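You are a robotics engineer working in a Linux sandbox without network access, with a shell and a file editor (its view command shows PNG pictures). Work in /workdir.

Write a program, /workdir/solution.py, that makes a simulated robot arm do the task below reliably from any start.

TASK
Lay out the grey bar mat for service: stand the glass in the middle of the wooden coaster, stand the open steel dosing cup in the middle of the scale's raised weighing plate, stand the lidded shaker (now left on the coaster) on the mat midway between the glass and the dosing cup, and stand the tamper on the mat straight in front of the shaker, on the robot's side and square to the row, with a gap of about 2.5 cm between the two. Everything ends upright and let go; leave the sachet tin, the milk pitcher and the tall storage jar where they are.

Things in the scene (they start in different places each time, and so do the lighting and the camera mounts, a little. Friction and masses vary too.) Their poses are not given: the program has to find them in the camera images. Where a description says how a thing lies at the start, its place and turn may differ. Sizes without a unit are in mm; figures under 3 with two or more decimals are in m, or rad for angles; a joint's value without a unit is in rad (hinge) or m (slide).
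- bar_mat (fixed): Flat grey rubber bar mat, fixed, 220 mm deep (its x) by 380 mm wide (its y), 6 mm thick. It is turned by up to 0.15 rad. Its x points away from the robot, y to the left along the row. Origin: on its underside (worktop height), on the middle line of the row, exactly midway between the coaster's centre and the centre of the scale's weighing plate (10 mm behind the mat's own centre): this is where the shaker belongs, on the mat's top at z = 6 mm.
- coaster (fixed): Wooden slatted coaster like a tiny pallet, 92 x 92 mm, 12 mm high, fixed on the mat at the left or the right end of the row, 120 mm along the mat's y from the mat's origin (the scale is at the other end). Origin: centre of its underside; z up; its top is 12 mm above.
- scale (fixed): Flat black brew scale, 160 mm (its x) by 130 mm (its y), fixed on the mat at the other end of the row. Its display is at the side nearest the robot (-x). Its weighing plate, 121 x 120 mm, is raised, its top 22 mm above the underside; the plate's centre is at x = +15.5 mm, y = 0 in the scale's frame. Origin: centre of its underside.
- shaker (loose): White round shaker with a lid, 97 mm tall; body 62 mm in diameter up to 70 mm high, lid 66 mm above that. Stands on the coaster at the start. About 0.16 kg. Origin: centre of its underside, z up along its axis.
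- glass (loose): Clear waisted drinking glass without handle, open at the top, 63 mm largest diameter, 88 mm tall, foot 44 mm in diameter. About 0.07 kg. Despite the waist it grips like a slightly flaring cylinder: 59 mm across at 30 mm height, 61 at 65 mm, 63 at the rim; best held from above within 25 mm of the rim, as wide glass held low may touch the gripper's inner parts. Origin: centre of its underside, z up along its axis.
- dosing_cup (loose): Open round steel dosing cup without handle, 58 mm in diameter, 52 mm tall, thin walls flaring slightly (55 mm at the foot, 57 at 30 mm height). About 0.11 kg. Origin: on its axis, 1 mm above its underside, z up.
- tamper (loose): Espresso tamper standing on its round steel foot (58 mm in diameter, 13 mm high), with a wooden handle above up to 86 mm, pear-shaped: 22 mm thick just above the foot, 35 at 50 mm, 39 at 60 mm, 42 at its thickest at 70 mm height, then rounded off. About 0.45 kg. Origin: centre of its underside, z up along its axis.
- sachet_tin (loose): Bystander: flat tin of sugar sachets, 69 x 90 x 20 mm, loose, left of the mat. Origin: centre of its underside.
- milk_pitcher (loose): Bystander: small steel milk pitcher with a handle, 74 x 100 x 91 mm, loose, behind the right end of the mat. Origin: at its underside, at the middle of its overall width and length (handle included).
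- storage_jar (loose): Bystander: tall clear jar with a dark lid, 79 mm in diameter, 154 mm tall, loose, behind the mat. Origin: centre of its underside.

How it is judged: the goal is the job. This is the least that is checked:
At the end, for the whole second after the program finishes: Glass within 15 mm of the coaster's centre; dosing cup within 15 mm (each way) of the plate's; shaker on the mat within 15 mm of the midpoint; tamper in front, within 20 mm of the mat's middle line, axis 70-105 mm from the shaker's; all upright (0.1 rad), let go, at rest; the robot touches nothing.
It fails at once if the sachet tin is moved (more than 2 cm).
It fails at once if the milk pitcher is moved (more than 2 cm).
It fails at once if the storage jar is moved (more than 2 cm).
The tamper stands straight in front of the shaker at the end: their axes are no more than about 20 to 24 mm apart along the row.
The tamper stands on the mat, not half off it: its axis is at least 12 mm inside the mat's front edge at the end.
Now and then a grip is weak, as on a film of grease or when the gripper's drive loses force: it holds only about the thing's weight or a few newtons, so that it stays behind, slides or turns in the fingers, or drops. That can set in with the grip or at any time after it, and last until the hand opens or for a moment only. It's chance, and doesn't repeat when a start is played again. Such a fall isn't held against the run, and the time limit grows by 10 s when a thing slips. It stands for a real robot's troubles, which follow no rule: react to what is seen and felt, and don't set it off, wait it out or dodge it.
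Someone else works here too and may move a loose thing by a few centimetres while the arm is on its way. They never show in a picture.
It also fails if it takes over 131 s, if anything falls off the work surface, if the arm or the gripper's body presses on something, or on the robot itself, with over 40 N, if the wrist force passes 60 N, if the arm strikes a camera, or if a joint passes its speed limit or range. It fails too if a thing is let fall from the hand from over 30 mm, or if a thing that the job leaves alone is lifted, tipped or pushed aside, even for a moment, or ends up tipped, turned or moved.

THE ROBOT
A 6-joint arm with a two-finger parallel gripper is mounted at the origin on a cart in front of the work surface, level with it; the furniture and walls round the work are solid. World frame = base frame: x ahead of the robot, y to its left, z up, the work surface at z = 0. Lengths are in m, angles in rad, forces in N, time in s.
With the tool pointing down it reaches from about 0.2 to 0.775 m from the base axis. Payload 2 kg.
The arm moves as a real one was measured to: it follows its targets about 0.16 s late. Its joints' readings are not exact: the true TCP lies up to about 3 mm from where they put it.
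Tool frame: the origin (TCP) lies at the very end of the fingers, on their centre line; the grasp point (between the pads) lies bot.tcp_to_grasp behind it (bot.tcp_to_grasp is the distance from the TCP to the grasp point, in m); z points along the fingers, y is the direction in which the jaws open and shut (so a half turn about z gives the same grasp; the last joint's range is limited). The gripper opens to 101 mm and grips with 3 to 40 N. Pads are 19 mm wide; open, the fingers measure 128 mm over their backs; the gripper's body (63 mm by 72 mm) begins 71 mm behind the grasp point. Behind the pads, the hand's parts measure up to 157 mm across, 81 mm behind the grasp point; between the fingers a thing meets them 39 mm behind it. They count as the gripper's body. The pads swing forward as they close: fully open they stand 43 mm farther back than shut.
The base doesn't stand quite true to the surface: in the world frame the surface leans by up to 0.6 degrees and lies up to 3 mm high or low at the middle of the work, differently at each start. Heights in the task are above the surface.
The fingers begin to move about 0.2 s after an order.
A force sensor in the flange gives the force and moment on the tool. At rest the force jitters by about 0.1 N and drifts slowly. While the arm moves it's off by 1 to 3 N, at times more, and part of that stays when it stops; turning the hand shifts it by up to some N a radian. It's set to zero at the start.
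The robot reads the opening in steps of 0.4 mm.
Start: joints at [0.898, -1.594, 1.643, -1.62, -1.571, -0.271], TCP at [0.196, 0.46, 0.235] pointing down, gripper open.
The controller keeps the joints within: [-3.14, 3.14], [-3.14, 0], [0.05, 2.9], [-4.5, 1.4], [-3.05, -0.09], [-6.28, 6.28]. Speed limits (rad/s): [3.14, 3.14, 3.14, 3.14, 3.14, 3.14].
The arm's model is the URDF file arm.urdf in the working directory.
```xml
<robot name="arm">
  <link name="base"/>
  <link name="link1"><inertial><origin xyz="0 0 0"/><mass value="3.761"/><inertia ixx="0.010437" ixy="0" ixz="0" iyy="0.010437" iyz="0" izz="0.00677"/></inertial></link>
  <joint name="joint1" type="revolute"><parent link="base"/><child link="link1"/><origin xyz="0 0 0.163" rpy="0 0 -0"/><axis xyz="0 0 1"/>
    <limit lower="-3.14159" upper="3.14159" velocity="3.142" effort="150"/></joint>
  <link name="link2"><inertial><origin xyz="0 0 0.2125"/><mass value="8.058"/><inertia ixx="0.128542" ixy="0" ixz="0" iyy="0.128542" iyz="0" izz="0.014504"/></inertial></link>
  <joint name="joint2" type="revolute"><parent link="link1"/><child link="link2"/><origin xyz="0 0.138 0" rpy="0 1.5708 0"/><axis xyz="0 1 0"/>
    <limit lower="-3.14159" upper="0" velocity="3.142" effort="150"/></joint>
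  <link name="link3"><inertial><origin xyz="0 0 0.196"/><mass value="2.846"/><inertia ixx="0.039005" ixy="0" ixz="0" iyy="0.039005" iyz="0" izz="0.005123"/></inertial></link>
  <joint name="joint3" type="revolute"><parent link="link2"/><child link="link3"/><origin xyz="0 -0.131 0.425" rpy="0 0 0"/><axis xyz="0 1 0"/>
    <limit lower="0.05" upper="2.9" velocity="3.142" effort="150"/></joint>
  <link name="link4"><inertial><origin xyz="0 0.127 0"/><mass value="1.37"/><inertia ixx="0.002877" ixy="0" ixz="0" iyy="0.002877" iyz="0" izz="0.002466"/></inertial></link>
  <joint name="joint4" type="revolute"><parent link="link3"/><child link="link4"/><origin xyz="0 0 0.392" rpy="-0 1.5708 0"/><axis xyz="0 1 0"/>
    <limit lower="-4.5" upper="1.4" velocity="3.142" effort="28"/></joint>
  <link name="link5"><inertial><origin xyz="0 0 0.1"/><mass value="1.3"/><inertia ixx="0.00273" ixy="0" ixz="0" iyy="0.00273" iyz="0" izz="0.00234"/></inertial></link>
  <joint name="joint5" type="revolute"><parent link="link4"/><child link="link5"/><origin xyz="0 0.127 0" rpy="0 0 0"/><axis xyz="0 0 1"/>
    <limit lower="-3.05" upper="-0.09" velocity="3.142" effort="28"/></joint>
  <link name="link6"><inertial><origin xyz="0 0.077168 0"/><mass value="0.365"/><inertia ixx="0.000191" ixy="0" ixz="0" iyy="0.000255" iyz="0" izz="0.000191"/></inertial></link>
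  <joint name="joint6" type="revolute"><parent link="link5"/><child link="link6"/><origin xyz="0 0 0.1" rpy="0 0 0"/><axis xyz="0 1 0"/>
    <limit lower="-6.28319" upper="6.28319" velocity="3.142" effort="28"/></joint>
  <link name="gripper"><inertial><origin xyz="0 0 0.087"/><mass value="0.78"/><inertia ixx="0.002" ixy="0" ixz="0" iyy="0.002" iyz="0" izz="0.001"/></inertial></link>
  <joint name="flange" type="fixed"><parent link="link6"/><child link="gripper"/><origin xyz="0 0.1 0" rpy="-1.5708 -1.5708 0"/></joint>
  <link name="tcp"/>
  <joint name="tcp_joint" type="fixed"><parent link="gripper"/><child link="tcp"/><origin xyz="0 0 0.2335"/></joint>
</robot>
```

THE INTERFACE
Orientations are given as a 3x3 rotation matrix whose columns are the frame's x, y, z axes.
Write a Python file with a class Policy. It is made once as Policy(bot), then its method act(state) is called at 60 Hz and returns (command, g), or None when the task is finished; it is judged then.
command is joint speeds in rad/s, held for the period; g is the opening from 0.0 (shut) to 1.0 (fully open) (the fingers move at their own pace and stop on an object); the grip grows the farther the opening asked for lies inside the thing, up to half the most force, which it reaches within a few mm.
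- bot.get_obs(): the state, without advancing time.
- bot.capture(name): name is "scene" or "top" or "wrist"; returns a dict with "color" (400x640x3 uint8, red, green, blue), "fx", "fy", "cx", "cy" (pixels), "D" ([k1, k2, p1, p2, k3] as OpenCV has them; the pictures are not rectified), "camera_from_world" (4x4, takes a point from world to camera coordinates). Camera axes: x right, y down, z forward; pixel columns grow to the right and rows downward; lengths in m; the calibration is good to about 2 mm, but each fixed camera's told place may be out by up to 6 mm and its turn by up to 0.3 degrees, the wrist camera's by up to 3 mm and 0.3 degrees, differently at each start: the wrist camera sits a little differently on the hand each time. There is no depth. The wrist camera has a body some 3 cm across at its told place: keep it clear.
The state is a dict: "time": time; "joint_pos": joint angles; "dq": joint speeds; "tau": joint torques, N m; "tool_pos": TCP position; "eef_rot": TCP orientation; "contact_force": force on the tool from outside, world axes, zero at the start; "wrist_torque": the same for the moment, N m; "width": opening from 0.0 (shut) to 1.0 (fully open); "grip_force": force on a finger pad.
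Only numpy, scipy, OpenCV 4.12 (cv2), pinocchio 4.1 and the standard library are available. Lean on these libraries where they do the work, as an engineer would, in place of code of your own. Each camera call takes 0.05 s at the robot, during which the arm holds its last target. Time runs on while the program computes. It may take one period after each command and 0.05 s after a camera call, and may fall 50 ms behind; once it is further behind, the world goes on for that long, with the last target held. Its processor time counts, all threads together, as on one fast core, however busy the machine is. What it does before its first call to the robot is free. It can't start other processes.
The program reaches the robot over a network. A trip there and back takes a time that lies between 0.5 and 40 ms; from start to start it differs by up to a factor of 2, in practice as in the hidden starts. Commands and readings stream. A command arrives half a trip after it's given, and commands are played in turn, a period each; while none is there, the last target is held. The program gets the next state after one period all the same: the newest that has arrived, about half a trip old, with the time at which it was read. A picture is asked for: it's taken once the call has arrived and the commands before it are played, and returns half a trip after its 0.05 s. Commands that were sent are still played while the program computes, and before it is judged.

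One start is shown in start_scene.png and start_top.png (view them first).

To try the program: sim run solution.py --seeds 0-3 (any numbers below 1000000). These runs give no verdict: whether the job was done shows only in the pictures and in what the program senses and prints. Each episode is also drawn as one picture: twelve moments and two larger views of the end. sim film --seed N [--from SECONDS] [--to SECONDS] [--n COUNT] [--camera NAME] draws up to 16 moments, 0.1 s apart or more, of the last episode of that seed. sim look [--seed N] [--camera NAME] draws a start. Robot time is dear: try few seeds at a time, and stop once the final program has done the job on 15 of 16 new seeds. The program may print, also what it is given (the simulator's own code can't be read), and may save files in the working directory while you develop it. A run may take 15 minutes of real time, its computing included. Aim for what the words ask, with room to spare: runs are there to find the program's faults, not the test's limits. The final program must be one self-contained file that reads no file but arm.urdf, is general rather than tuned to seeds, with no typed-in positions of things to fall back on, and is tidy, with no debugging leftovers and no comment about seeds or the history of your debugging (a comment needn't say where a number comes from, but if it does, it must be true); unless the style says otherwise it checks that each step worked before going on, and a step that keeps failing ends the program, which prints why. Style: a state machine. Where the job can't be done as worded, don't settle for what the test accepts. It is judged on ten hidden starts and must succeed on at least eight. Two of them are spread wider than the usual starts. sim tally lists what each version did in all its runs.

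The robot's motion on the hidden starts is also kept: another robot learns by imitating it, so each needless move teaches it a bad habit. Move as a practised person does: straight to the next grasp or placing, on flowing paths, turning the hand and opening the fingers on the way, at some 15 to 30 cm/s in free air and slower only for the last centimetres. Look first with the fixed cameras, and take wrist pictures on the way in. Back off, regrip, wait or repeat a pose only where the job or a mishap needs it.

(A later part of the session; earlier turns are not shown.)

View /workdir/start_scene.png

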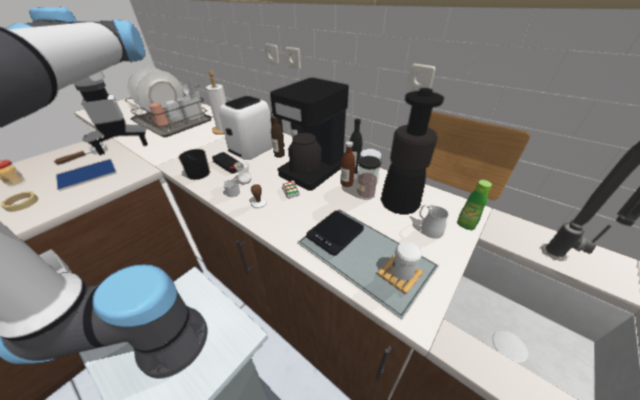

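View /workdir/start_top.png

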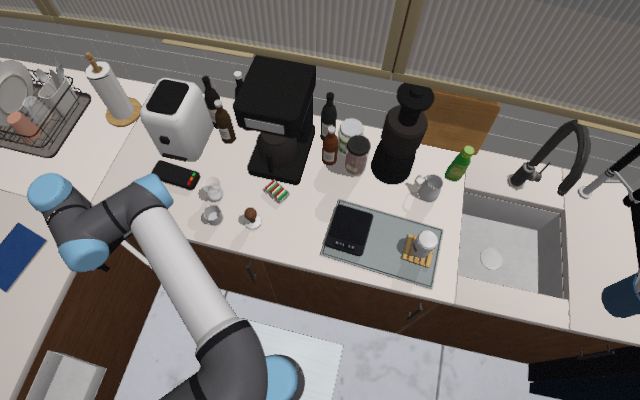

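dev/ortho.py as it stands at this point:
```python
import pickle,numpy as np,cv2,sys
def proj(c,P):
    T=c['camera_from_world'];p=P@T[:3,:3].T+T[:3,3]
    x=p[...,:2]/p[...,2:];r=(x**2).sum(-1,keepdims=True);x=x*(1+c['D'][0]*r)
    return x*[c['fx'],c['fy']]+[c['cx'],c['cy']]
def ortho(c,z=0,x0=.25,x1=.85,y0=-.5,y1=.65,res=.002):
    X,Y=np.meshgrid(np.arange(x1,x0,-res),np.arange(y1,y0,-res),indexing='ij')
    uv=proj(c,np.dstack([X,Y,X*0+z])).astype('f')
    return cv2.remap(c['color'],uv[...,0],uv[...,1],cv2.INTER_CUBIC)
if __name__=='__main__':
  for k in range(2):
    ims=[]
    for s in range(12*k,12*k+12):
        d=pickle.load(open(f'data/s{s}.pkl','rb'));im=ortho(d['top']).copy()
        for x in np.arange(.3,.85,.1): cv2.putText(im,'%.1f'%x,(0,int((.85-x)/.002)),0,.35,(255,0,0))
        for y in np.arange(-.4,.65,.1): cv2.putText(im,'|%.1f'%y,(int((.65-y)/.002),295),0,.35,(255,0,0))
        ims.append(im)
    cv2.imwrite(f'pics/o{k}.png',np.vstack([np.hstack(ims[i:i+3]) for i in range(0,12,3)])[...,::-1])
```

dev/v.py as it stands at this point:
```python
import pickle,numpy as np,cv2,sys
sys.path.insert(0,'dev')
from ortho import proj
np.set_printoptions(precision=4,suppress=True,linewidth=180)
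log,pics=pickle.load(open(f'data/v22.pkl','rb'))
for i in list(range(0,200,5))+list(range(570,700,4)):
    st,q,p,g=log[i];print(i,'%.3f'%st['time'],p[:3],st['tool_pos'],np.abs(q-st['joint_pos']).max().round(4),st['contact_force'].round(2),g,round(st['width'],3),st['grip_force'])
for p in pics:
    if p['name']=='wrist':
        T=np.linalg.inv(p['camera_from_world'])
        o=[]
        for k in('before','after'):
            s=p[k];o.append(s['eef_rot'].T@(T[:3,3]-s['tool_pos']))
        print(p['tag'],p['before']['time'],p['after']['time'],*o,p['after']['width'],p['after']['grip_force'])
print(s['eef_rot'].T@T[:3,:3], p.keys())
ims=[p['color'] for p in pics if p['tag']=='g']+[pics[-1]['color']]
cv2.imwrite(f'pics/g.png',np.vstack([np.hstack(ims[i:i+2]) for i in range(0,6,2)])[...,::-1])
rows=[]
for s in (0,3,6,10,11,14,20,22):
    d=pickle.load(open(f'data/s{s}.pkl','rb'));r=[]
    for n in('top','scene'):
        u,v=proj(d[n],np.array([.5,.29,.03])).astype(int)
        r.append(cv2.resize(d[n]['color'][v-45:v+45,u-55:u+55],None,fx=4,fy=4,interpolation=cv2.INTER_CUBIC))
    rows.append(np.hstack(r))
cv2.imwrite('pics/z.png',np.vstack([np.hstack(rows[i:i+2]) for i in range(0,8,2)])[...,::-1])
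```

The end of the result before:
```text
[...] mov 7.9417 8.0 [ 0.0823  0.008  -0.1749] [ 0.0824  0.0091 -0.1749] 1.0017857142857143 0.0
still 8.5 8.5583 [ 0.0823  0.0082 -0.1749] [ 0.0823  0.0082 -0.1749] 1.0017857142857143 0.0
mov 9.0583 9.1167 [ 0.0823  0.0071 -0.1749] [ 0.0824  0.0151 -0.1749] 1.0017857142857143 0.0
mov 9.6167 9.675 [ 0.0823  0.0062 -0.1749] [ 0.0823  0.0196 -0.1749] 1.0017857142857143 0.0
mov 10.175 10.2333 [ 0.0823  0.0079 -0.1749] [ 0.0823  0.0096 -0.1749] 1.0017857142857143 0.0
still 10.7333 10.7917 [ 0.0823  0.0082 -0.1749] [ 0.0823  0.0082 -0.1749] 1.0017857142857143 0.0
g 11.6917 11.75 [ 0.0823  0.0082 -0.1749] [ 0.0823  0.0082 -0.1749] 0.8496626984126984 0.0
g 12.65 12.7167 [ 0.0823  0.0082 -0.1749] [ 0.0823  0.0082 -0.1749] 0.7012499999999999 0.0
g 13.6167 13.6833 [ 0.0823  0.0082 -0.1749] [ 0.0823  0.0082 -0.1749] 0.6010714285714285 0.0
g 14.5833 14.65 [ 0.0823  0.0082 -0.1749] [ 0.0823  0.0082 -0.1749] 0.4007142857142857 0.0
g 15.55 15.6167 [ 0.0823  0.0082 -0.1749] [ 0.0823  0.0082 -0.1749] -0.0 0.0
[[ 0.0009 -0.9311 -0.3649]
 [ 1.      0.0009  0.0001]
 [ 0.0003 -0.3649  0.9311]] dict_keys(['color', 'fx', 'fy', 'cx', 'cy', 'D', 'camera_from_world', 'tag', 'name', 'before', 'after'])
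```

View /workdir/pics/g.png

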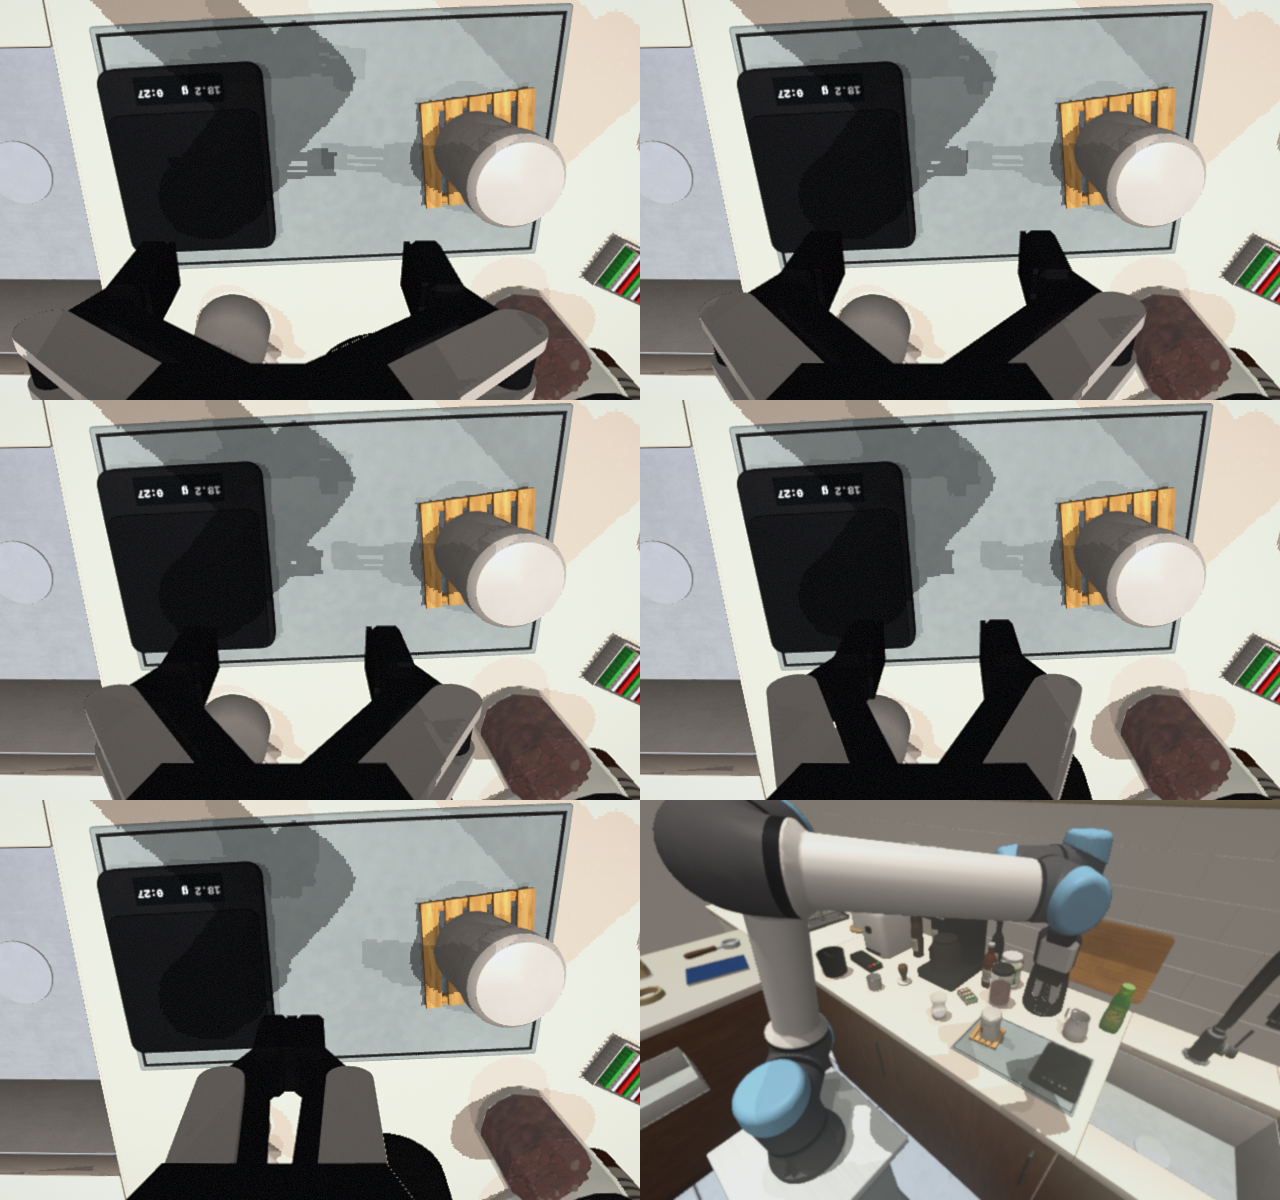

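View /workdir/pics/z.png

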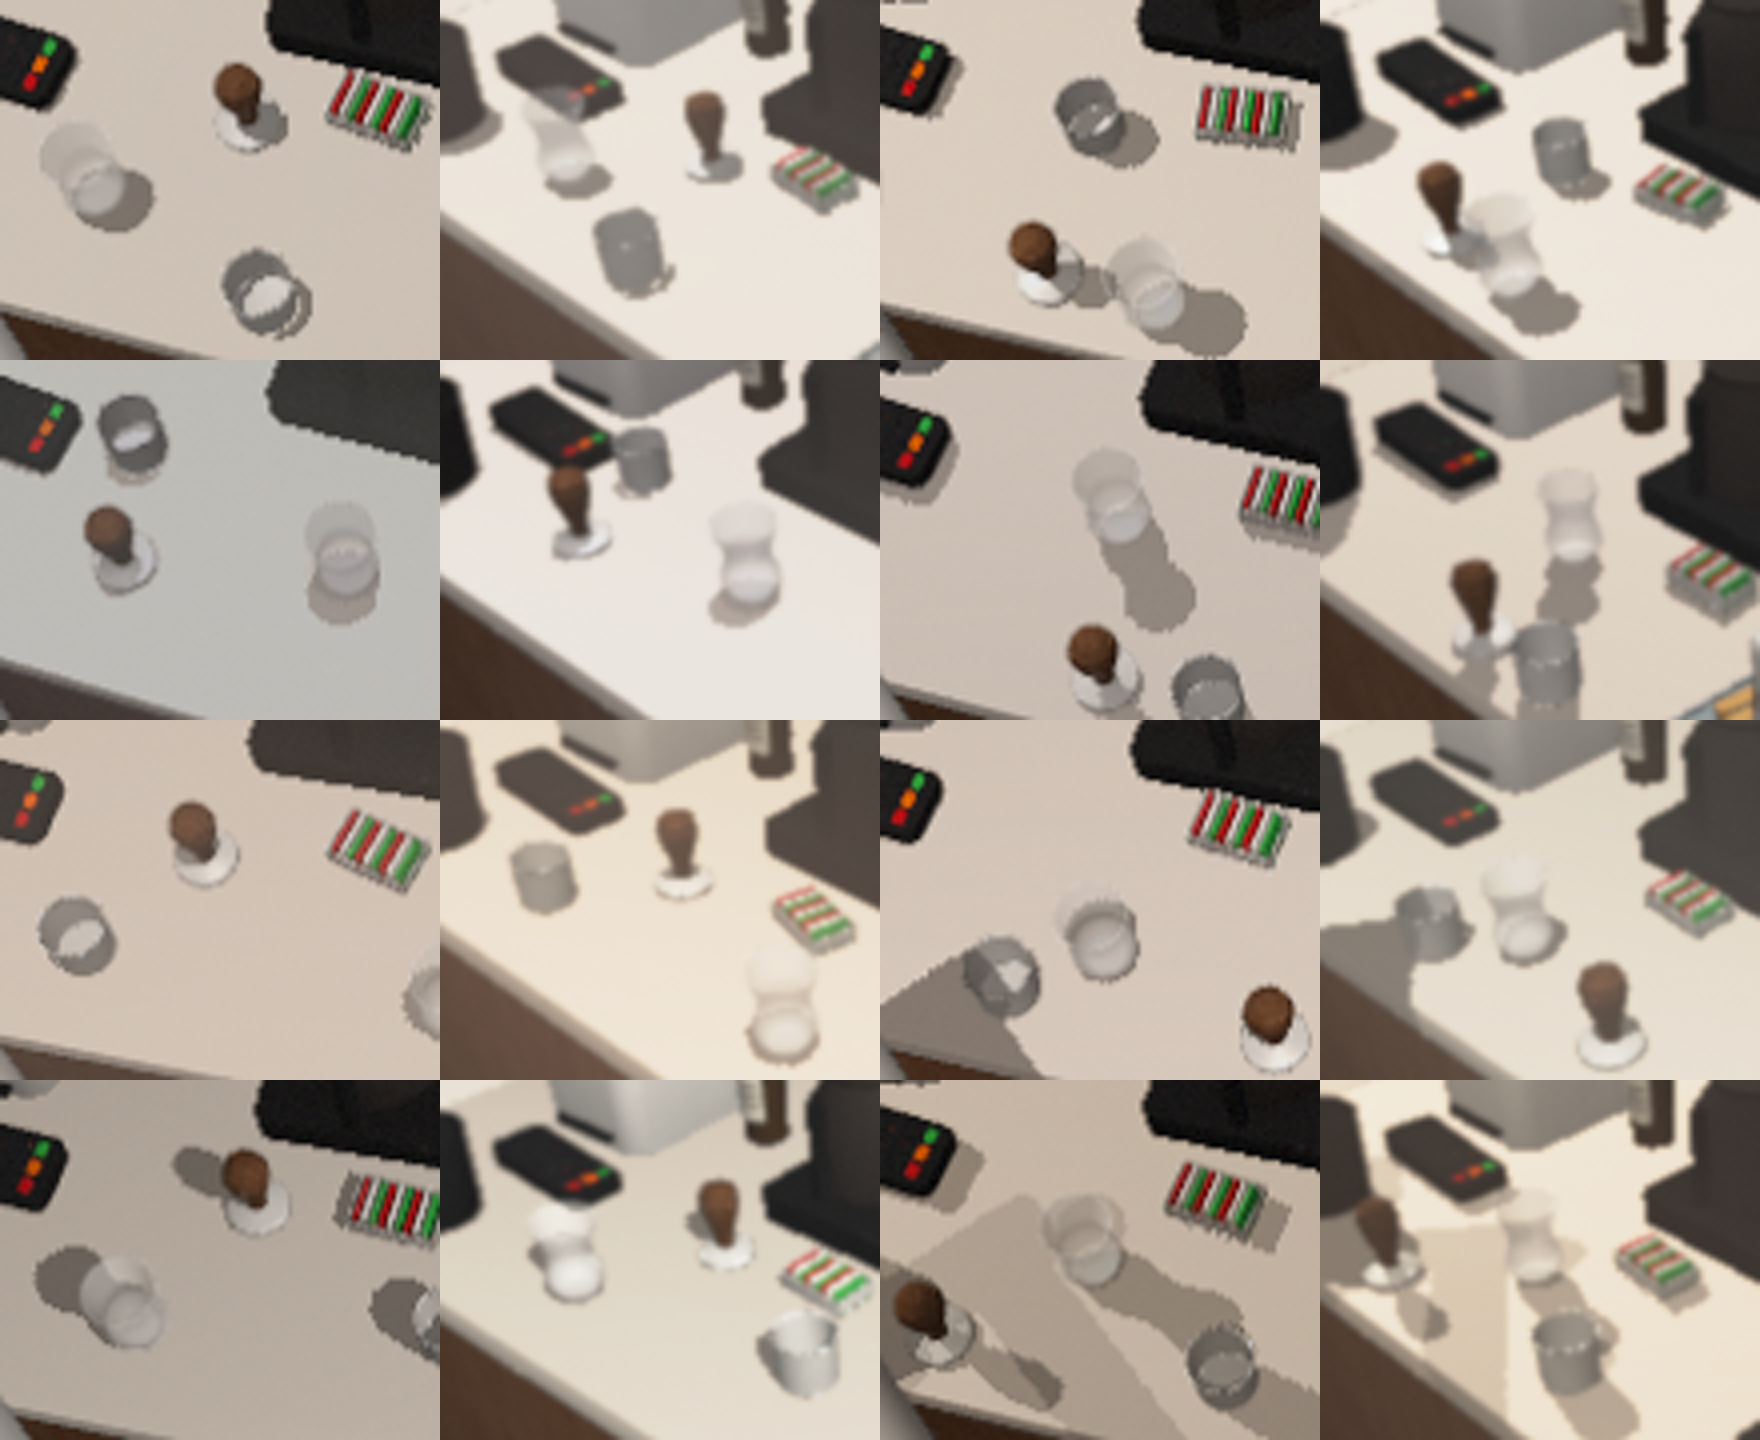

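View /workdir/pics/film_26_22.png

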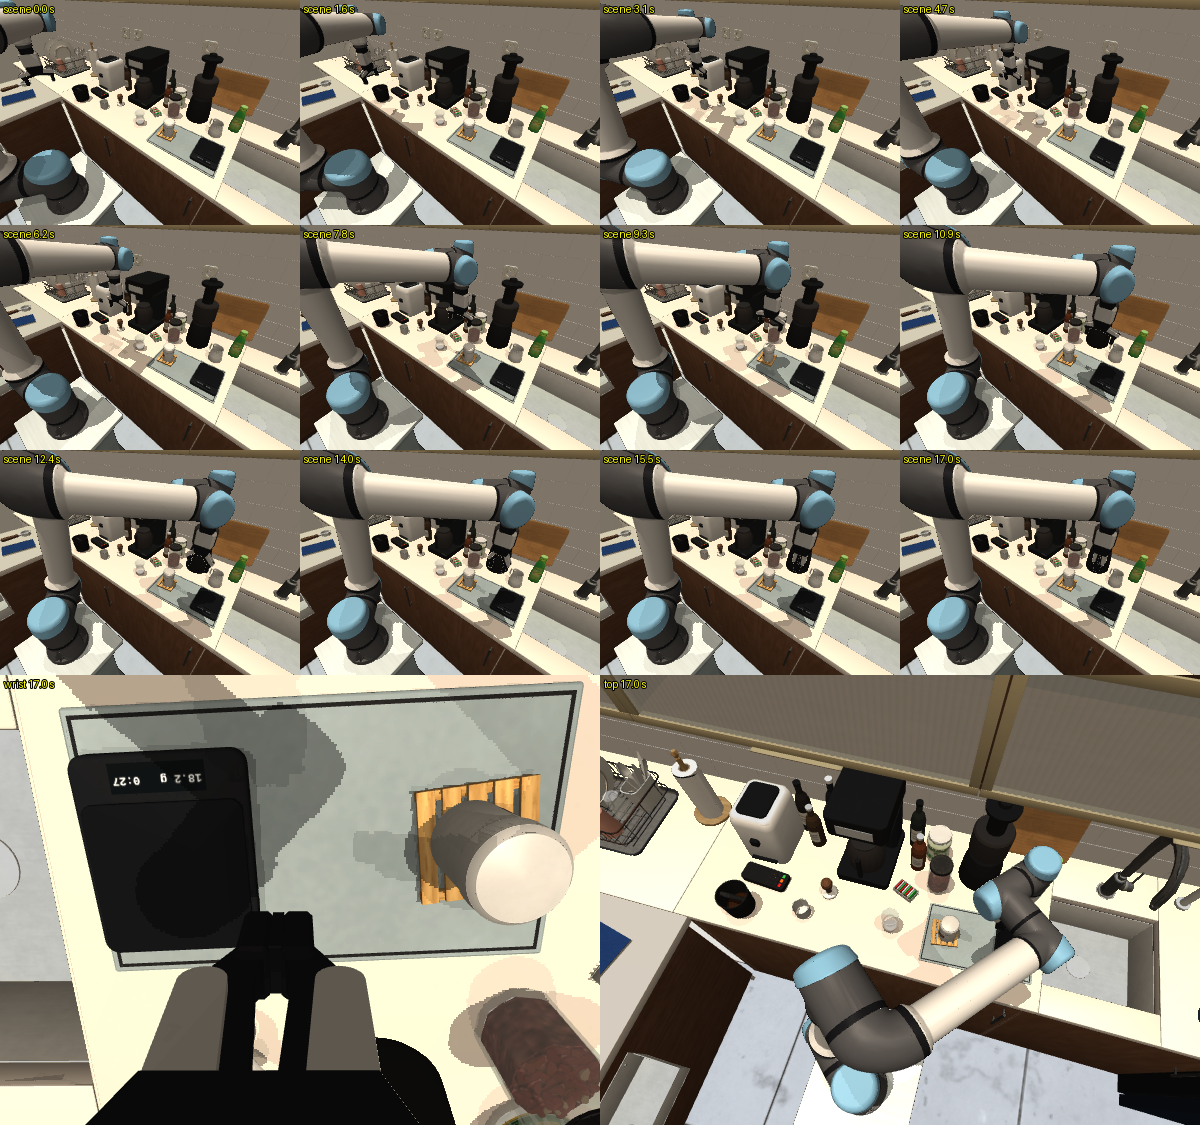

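```bash
cd /workdir; cat > dev/v.py <<'E'
import pickle,numpy as np,cv2,sys
sys.path.insert(0,'dev')
from ortho import proj,ortho
np.set_printoptions(precision=4,suppress=True,linewidth=180)
log,pics=pickle.load(open(f'data/v22.pkl','rb'))
log3,pics3=pickle.load(open(f'data/v3.pkl','rb'))
a=[p for p in pics if p['tag']=='still'];b=[p for p in pics3 if p['tag']=='still']
cv2.imwrite('pics/a.png',np.vstack([ortho(x[3],.006,.38,.68,-.5,-.02,.0004) for x in(a,b)])[...,::-1])
cv2.imwrite('pics/b.png',np.vstack([cv2.resize(pics[-2]['color'][0:220,60:520],None,fx=3,fy=3),cv2.resize(pics[1]['color'][0:260,120:580],None,fx=3,fy=3)])[...,::-1])
cv2.imwrite('pics/c.png',np.hstack([cv2.resize(x,None,fx=4,fy=4,interpolation=cv2.INTER_CUBIC) for x in(a[1]['color'][110:310,40:190],b[1]['color'][150:350,440:600],a[0]['color'][150:350,190:300])])[...,::-1])
E
python3 dev/v.py
```

View /workdir/pics/a.png

View /workdir/pics/b.png

View /workdir/pics/c.png

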